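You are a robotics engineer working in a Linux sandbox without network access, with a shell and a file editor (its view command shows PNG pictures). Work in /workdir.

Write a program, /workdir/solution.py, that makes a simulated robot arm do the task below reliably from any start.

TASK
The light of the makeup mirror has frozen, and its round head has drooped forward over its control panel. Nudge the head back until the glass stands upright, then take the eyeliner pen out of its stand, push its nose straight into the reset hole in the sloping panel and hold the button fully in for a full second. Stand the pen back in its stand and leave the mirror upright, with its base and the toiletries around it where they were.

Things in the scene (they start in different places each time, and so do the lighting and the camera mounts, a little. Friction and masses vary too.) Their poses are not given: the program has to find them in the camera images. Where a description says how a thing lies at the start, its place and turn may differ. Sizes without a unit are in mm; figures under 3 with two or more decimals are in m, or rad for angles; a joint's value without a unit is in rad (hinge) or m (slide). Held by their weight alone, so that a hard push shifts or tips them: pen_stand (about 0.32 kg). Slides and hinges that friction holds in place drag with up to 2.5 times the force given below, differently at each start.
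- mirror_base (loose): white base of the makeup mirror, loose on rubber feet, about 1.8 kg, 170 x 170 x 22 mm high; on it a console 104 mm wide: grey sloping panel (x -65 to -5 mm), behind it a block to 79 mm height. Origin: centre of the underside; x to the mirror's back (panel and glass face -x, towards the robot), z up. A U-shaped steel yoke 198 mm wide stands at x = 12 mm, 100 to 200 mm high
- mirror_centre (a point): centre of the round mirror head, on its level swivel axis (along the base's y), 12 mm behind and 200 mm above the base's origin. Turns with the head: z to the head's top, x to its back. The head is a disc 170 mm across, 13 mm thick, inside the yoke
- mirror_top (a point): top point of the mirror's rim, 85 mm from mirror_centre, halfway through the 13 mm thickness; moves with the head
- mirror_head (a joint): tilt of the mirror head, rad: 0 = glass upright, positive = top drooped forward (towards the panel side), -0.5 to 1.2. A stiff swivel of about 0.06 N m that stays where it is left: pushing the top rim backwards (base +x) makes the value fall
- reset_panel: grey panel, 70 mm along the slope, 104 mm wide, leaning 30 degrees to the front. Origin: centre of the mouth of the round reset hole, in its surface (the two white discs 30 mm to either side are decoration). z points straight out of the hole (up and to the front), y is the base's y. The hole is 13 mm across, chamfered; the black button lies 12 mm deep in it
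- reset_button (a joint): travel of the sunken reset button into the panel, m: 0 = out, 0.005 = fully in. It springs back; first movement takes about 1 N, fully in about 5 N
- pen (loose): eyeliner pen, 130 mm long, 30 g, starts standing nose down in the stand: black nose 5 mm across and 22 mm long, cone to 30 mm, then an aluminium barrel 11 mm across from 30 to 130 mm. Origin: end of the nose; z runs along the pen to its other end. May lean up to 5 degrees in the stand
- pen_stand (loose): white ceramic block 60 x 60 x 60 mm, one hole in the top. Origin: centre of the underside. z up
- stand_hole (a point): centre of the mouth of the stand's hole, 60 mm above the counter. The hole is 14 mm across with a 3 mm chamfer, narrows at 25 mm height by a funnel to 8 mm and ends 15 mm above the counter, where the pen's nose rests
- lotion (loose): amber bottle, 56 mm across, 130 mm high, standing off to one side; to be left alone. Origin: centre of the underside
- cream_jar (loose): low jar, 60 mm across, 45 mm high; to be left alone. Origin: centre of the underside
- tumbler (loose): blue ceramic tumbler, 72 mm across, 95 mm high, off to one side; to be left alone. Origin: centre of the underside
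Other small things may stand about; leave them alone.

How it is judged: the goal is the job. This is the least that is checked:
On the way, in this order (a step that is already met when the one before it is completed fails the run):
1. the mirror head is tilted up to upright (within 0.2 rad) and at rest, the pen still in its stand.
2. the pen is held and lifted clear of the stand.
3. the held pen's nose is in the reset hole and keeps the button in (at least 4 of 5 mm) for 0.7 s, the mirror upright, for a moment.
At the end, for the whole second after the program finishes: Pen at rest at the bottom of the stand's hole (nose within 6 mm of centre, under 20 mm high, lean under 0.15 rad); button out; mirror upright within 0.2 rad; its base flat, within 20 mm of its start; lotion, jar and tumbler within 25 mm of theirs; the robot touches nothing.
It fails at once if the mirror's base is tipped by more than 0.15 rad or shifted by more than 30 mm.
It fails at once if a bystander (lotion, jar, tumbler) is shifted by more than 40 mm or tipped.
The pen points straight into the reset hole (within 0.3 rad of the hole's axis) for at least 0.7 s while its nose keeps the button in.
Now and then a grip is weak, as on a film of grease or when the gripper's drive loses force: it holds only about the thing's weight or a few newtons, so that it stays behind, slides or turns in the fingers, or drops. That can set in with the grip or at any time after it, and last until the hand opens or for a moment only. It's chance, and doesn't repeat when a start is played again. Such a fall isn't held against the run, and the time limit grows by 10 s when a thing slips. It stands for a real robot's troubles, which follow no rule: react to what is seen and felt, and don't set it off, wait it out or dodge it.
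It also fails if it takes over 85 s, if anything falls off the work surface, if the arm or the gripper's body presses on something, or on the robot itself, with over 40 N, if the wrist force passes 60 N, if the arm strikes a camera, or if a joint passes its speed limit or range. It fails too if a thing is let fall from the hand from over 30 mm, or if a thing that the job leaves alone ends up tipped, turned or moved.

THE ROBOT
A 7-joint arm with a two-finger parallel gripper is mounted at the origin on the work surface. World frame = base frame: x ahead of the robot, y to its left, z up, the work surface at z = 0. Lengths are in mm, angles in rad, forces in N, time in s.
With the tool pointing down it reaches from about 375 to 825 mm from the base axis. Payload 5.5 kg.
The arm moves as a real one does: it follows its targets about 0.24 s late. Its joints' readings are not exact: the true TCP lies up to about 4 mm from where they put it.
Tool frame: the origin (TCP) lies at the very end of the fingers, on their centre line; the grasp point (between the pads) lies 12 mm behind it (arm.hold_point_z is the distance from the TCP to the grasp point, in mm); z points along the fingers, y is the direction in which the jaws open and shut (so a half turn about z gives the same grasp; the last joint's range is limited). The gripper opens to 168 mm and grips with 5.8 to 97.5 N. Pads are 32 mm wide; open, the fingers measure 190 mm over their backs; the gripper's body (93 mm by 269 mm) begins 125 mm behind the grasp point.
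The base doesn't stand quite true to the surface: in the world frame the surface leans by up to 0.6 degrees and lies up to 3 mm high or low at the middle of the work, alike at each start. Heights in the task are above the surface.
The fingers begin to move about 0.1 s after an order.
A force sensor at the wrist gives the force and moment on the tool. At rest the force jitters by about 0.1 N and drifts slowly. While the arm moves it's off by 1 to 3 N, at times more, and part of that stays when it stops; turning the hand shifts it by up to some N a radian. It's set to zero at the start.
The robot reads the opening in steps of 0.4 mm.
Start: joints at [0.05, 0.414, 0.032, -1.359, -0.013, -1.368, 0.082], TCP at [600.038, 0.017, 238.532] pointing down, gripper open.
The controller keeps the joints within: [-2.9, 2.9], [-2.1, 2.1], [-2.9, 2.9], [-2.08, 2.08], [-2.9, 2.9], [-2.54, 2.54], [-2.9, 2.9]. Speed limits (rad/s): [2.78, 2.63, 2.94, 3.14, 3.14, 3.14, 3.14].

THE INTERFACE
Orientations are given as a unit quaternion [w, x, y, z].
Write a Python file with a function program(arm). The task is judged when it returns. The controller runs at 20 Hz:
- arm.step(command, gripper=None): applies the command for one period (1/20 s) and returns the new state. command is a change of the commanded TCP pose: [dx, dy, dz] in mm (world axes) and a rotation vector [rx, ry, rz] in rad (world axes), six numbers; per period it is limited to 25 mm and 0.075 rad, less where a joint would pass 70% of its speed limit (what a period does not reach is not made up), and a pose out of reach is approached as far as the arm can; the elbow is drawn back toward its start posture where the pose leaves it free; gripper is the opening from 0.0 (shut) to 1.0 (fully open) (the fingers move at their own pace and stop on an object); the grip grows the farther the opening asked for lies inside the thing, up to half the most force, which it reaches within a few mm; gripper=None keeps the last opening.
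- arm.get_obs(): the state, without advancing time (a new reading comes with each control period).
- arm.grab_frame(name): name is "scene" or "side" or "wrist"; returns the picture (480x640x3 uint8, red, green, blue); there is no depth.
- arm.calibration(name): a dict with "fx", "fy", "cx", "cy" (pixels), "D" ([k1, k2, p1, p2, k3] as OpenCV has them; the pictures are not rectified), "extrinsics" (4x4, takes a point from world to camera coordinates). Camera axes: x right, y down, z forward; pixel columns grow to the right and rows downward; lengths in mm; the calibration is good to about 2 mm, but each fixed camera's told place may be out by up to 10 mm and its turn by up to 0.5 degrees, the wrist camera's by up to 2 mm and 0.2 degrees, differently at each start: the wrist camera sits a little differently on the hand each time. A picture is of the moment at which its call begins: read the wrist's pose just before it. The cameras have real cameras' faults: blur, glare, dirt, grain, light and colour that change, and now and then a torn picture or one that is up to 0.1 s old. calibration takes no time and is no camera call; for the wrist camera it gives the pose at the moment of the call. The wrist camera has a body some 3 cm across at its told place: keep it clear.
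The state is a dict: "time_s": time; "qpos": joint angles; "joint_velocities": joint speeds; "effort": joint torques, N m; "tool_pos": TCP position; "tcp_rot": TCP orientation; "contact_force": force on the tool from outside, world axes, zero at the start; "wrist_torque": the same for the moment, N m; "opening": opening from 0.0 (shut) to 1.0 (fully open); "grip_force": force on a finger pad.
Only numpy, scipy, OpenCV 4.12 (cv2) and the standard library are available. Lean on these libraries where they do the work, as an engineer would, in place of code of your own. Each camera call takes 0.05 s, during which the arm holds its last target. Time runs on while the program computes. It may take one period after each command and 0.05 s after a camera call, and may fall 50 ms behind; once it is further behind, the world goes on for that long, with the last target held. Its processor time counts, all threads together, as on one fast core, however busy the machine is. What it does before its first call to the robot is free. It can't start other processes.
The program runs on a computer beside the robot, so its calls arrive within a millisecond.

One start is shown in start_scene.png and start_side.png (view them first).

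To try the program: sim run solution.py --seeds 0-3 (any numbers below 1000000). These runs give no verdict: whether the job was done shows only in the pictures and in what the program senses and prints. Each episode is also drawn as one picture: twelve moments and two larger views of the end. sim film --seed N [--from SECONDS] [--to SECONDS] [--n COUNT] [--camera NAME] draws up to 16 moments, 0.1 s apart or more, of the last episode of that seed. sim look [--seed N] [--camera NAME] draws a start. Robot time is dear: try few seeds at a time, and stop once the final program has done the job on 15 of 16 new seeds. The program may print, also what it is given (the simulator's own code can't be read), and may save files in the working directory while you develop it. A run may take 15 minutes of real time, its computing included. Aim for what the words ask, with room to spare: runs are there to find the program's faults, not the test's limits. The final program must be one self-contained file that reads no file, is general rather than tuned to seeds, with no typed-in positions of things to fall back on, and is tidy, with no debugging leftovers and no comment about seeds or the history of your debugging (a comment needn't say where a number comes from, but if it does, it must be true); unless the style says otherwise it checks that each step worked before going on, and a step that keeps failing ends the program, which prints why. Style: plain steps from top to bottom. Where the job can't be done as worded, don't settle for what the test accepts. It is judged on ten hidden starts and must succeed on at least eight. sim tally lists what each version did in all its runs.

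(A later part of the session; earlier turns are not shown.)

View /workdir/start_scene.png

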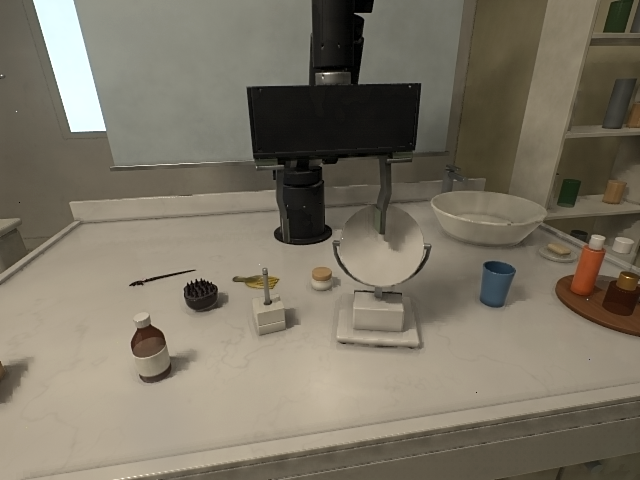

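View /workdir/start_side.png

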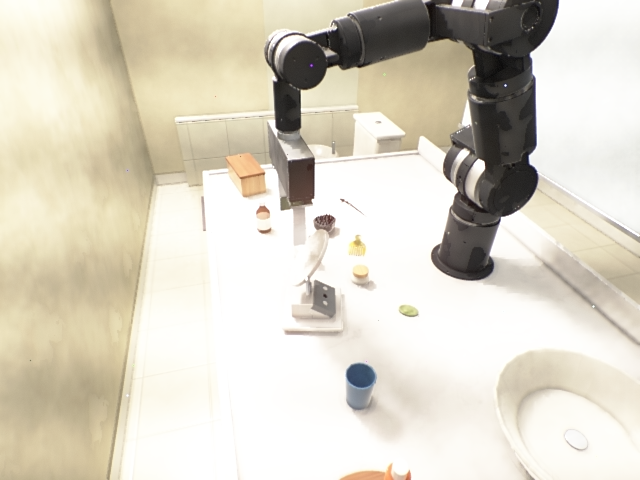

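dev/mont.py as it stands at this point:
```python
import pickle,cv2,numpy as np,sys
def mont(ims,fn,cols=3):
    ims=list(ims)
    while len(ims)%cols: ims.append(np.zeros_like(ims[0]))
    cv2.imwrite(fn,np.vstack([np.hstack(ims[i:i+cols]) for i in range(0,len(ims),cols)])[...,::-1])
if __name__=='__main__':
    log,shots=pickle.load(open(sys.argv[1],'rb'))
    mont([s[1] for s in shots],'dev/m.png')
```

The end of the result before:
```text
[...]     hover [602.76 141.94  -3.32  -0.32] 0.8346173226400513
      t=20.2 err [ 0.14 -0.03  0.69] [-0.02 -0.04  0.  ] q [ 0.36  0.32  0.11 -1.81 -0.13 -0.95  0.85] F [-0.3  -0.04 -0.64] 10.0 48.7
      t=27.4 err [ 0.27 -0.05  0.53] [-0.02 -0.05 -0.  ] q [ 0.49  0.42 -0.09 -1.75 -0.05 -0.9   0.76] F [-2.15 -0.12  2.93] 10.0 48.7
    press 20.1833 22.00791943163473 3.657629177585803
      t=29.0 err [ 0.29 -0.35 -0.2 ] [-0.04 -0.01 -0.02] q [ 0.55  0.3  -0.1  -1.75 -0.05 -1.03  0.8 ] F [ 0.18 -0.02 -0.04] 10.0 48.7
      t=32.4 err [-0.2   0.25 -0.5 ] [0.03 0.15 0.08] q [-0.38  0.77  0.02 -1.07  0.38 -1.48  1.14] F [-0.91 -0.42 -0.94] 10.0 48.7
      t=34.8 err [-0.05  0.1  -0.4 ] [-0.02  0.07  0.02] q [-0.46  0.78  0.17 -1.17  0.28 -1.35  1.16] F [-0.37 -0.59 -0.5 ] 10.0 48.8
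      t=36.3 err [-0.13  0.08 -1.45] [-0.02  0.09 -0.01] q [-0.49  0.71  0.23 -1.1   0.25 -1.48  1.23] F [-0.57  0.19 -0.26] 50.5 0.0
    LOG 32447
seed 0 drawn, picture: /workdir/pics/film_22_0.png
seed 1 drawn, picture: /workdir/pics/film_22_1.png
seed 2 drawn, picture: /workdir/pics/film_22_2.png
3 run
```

View /workdir/pics/film_22_0.png

```bash
cd /workdir/dev; python3 - <<'E'
import pickle,cv2,numpy as np
from mont import mont
ims=[]
for t in (63477,21218,32447):
    log,sh=pickle.load(open(f'log_{t}.pkl','rb'))
    w=[s for s in sh if s[0]=='wrist']
    for i in (3,4,5,7,8,9,11):
        im=w[i][1]
        im=im[100:340,210:450] if i>3 else im[0:360,140:500]
        ims.append(cv2.resize((im*(220/np.percentile(im,98))).clip(0,255).astype(np.uint8),(480,480),interpolation=cv2.INTER_CUBIC))
ims=[ims[j*7+i] for i in range(7) for j in range(3)]
mont(ims[:12],'m.png',3);mont(ims[12:],'m2.png',3)
import matplotlib
E
python3 - <<'E'
import pickle,numpy as np
np.set_printoptions(precision=2,suppress=True,linewidth=170)
from scipy.spatial.transform import Rotation as R
for t,t0,yaw in ((63477,20.8,-.19),(21218,20.4,.3),(32447,20.2,-.32)):
    log,sh=pickle.load(open(f'/workdir/dev/log_{t}.pkl','rb'))
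    L=[o for o in log if t0<o['time_s']<t0+7.6];r=R.from_euler('ZY',[yaw,-np.pi/6]).inv()
    print(t)
    for o in L[24::3]: print(round(o['time_s'],2),r.apply(o['tool_pos']-L[0]['tool_pos']),r.apply(o['contact_force']-L[0]['contact_force']))
E
```

View /workdir/dev/m.png

View /workdir/dev/m2.png

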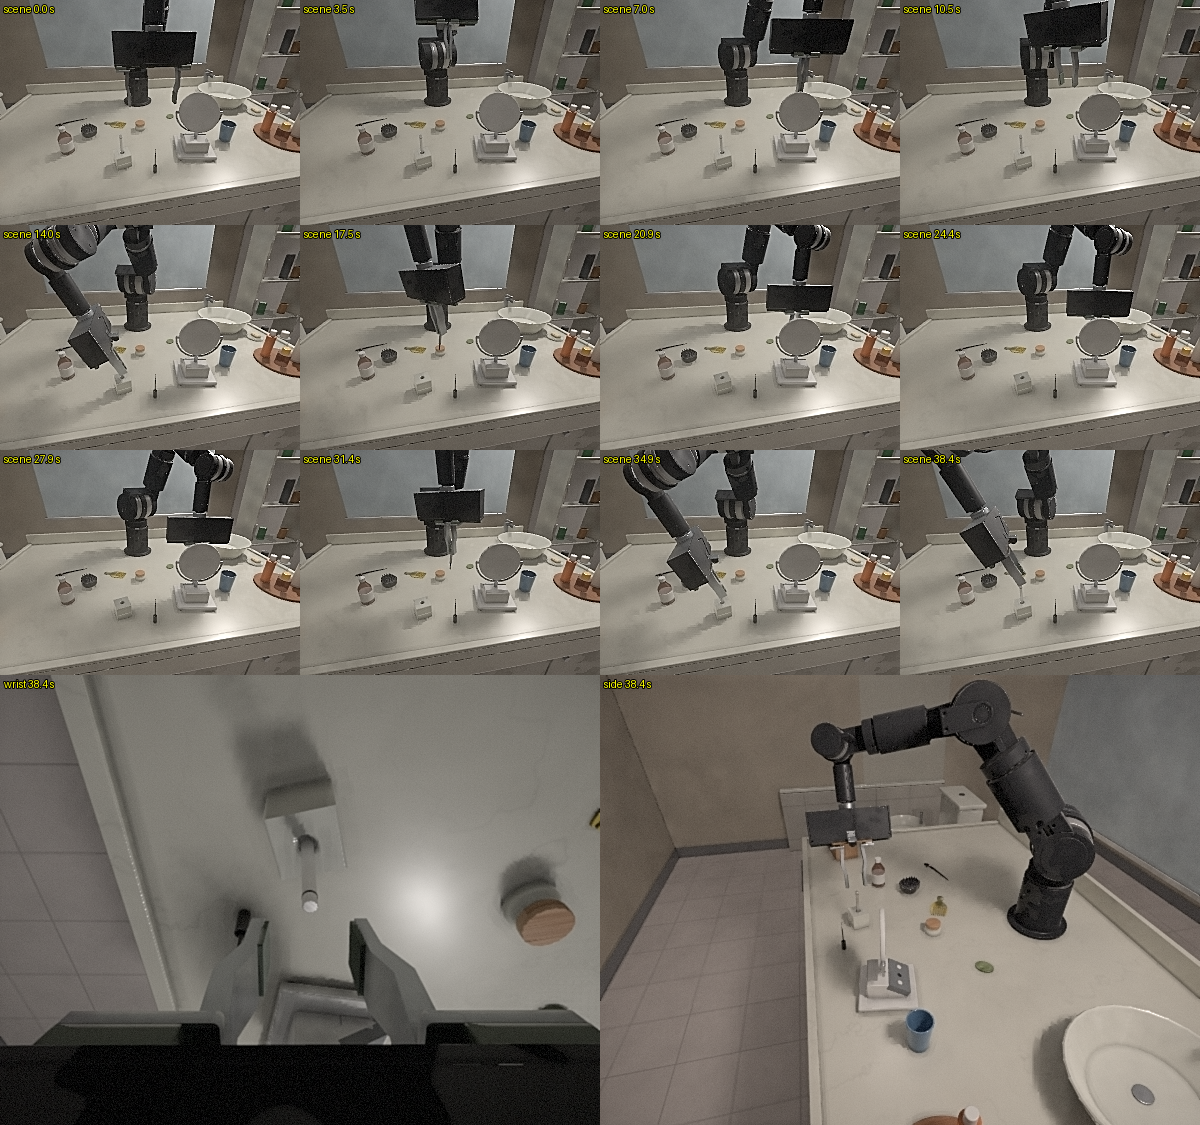

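```text
63477
22.04 [  0.53   0.36 -10.38] [-0.22  0.28  0.09]
22.19 [  0.57   0.36 -11.86] [-0.26  0.34 -0.43]
22.34 [  0.54   0.33 -13.38] [-0.19  0.41 -0.28]
22.49 [  0.56   0.34 -14.88] [-0.36  0.27 -0.14]
22.64 [  0.55   0.34 -16.39] [-0.44 -0.1  -0.18]
22.79 [  0.5   0.3 -17.7] [-0.12  0.27 -0.58]
22.94 [  0.51   0.33 -18.43] [-0.17  0.48 -0.12]
23.09 [  0.59   0.35 -18.92] [-0.   -0.07 -0.09]
23.24 [  0.59   0.35 -19.41] [-0.26  0.03  0.08]
23.39 [  0.56   0.33 -19.88] [-0.34  0.21 -0.1 ]
23.54 [  0.56   0.33 -20.33] [-0.11  0.35 -0.02]
23.69 [  0.57   0.34 -20.79] [-0.4  -0.26  0.22]
23.84 [  0.58   0.35 -21.23] [-0.06 -0.02 -0.16]
23.99 [  0.56   0.34 -21.7 ] [-0.37  0.01 -0.29]
24.14 [  0.56   0.32 -22.14] [-0.18  0.06 -0.41]
24.29 [  0.56   0.33 -22.6 ] [-0.01 -0.11 -0.59]
24.44 [  0.56   0.33 -23.04] [-0.   -0.3  -0.07]
24.59 [  0.57   0.32 -23.48] [0.09 0.22 0.08]
24.74 [  0.56   0.33 -23.95] [-0.48 -0.06  0.17]
24.89 [  0.55   0.31 -24.4 ] [-0.48  0.26 -0.04]
25.04 [  0.57   0.31 -24.85] [-0.32 -0.06 -0.19]
25.19 [  0.57   0.33 -25.26] [-0.32  0.07  0.7 ]
25.34 [  0.56   0.32 -25.71] [-0.5   0.12  1.22]
25.49 [  0.55   0.33 -26.16] [0.03 0.28 1.53]
25.64 [  0.56   0.33 -26.61] [-0.18  0.14  1.97]
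25.79 [  0.53   0.34 -27.07] [-0.02  0.06  2.52]
25.94 [  0.53   0.34 -27.52] [ 0.07 -0.01  2.76]
26.09 [  0.55   0.34 -27.96] [ 0.2  -0.05  3.36]
26.24 [  0.55   0.33 -28.42] [-0.07 -0.11  3.63]
26.39 [  0.56   0.33 -28.87] [ 0.02 -0.19  3.75]
26.54 [  0.54   0.34 -29.31] [-0.11  0.    4.08]
26.69 [  0.54   0.33 -29.77] [-0.3  -0.    4.41]
26.84 [  0.55   0.34 -30.21] [-0.17 -0.28  6.13]
26.99 [  0.5    0.35 -30.48] [ 0.03 -0.33 10.32]
27.14 [  0.49   0.37 -30.69] [ 0.41 -0.45 13.08]
27.29 [  0.48   0.36 -30.76] [ 0.5  -0.33 13.85]
27.44 [  0.48   0.37 -30.77] [ 0.41 -0.31 14.15]
27.59 [  0.5    0.37 -30.78] [ 0.51 -0.34 14.15]
27.74 [  0.49   0.37 -30.79] [ 0.42 -0.48 14.2 ]
27.89 [  0.46   0.38 -30.79] [ 0.44 -0.5  14.26]
28.09 [  0.5    0.37 -30.79] [ 0.34 -0.45 14.26]
28.24 [  0.49   0.42 -30.73] [ 0.34 -0.88 12.97]
28.39 [  0.57   1.04 -29.91] [-0.53 -0.52  3.28]
21218
21.62 [ 1.34 -0.23 -9.2 ] [-0.27 -0.41  0.83]
21.77 [  1.17  -0.21 -10.85] [ 0.37 -0.35  0.69]
21.93 [  0.43  -0.05 -12.95] [-0.6  -0.27  0.84]
22.07 [  0.14   0.   -14.68] [ 0.12 -0.29  0.62]
22.23 [  0.16  -0.03 -16.18] [ 0.07 -0.46  0.69]
22.38 [  0.11   0.02 -17.51] [-0.1  -0.37  0.96]
22.52 [  0.08  -0.03 -18.25] [-0.11 -0.33  1.12]
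22.68 [  0.05  -0.02 -18.82] [ 0.05 -0.08  1.07]
22.82 [ -0.    -0.   -19.35] [ 0.17 -0.19  0.9 ]
22.98 [ -0.05   0.03 -19.86] [ 0.19 -0.05  0.93]
23.12 [ -0.05   0.02 -20.34] [-0.08  0.15  1.01]
23.27 [ -0.06   0.03 -20.78] [0.08 0.07 0.99]
23.43 [ -0.07   0.01 -21.23] [0.13 0.01 0.88]
23.57 [ -0.04   0.02 -21.66] [0.12 0.07 0.88]
23.73 [  0.03   0.01 -22.06] [-0.08  0.01  0.86]
23.88 [  0.04  -0.   -22.42] [0.18 0.08 1.82]
24.02 [  0.07   0.   -22.8 ] [-0.12  0.28  1.84]
24.18 [  0.14  -0.04 -23.16] [-0.31  0.05  2.63]
24.32 [  0.29  -0.08 -23.52] [-0.45  0.06  2.73]
24.48 [  0.43  -0.13 -23.86] [-0.75  0.01  2.84]
24.62 [  0.4   -0.14 -24.41] [-0.44  0.18  3.06]
24.77 [  0.34  -0.12 -25.07] [ 0.39 -0.05  3.6 ]
24.93 [  0.26  -0.1  -25.56] [ 0.43 -0.13  4.13]
25.07 [  0.21  -0.1  -25.99] [ 0.86 -0.28  4.53]
25.23 [  0.23  -0.11 -26.44] [ 0.94 -0.14  5.03]
25.38 [  0.19  -0.09 -26.91] [0.95 0.02 5.18]
25.52 [  0.15  -0.07 -27.34] [ 1.24 -0.17  6.66]
25.68 [  0.04  -0.14 -27.6 ] [ 1.56  0.22 10.41]
25.82 [ -0.09  -0.18 -27.79] [ 1.96  0.53 13.16]
25.98 [ -0.18  -0.22 -27.88] [ 2.05  0.77 14.24]
26.12 [ -0.29  -0.22 -27.95] [ 2.04  0.66 15.24]
26.27 [ -0.39  -0.23 -28.01] [ 2.43  0.62 16.22]
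26.43 [ -0.53  -0.22 -28.08] [ 2.29  0.6  17.05]
26.57 [ -0.62  -0.23 -28.13] [ 2.53  0.55 17.85]
26.77 [ -0.77  -0.25 -28.2 ] [ 2.61  0.55 19.03]
26.93 [ -0.92  -0.29 -28.22] [ 3.01  1.01 19.08]
27.07 [ -0.67  -0.61 -27.03] [ 0.02 -0.25  4.34]
27.23 [ -0.35   1.   -18.72] [-0.51  0.02  0.06]
27.38 [ 1.22  1.53 -4.61] [0.02 0.41 0.82]
27.52 [ 0.57  0.58 11.04] [-0.04 -0.76  1.32]
27.68 [-0.74  0.75 24.55] [ 0.54 -0.98  1.33]
27.82 [-1.23  0.88 34.6 ] [-0.47  0.01  1.75]
27.98 [-0.17  0.29 39.66] [-0.06 -0.15  1.13]
32447
21.43 [ -0.09  -0.1  -10.44] [ 0.3  -0.19  0.03]
21.58 [ -0.09  -0.11 -11.95] [ 0.13 -0.46  0.36]
21.73 [ -0.09  -0.1  -13.43] [ 0.44 -0.33  0.84]
21.88 [ -0.08  -0.13 -14.95] [ 0.83 -1.03  0.29]
22.03 [ -0.09  -0.11 -16.45] [ 0.7  -0.73  0.22]
22.18 [ -0.13  -0.14 -17.76] [ 0.37 -0.12  0.52]
22.33 [ -0.13  -0.14 -18.5 ] [ 0.53 -0.18  0.39]
22.48 [ -0.06  -0.09 -18.98] [ 0.39 -0.55  0.2 ]
22.63 [ -0.04  -0.08 -19.46] [ 0.31 -0.61  0.31]
22.78 [ -0.08  -0.12 -19.95] [ 0.19 -0.71  0.58]
22.93 [ -0.1  -0.1 -20.4] [ 0.43 -0.52  0.42]
23.08 [ -0.09  -0.11 -20.85] [ 0.33 -0.33  0.46]
23.23 [ -0.08  -0.13 -21.31] [ 0.49 -0.32  0.66]
23.38 [ -0.1   -0.12 -21.76] [ 0.29 -0.16  0.77]
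23.53 [ -0.09  -0.11 -22.2 ] [ 0.4  -0.48  0.67]
23.68 [ -0.08  -0.09 -22.65] [ 0.39 -0.35  0.75]
23.83 [ -0.08  -0.13 -23.1 ] [ 0.44 -0.56  0.93]
23.98 [ -0.08  -0.13 -23.55] [ 0.28 -0.46  0.86]
24.13 [ -0.09  -0.12 -24.01] [ 0.66 -0.22  0.93]
24.28 [ -0.09  -0.1  -24.46] [ 0.54 -0.36  0.62]
24.43 [ -0.06  -0.11 -24.89] [ 0.51 -0.41  0.57]
24.58 [ -0.08  -0.11 -25.36] [ 0.66 -0.48  0.56]
24.73 [ -0.08  -0.13 -25.81] [ 0.5  -0.67  0.32]
24.88 [ -0.07  -0.1  -26.25] [ 0.59 -0.4   0.71]
25.03 [ -0.08  -0.14 -26.71] [ 0.46 -0.51  0.39]
25.18 [ -0.1   -0.11 -27.13] [ 0.61 -0.27  1.01]
25.33 [ -0.06  -0.12 -27.57] [ 0.33 -0.55  1.14]
25.48 [ -0.09  -0.1  -28.02] [ 0.12 -0.53  1.95]
25.63 [ -0.08  -0.11 -28.48] [ 0.43 -0.51  2.33]
25.78 [ -0.1   -0.12 -28.94] [ 0.44 -0.31  2.55]
25.93 [ -0.07  -0.11 -29.38] [ 0.63 -0.46  2.77]
26.08 [ -0.1   -0.1  -29.83] [ 0.72 -0.5   3.32]
26.23 [ -0.09  -0.1  -30.27] [ 0.68 -0.59  3.64]
26.38 [ -0.07  -0.07 -30.72] [ 0.32 -0.69  3.77]
26.53 [ -0.1   -0.07 -31.1 ] [ 0.41 -0.57  4.1 ]
26.68 [ -0.1   -0.08 -31.22] [ 0.36 -0.86  4.28]
26.83 [ -0.09  -0.1  -31.26] [ 0.4  -0.86  4.18]
26.98 [ -0.08  -0.11 -31.28] [ 0.25 -0.8   4.3 ]
27.13 [ -0.09  -0.1  -31.28] [ 0.27 -0.9   4.2 ]
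27.28 [ -0.08  -0.09 -31.29] [ 0.21 -0.81  4.24]
27.48 [ -0.08  -0.12 -31.31] [ 0.21 -0.98  4.38]
27.63 [ -0.09  -0.04 -31.22] [ 0.31 -1.53  4.12]
27.78 [ -0.45   0.4  -29.76] [ 1.34 -0.64  2.17]
Traceback (most recent call last):
  File "<stdin>", line 13, in <module>
ModuleNotFoundError: No module named 'matplotlib'
```

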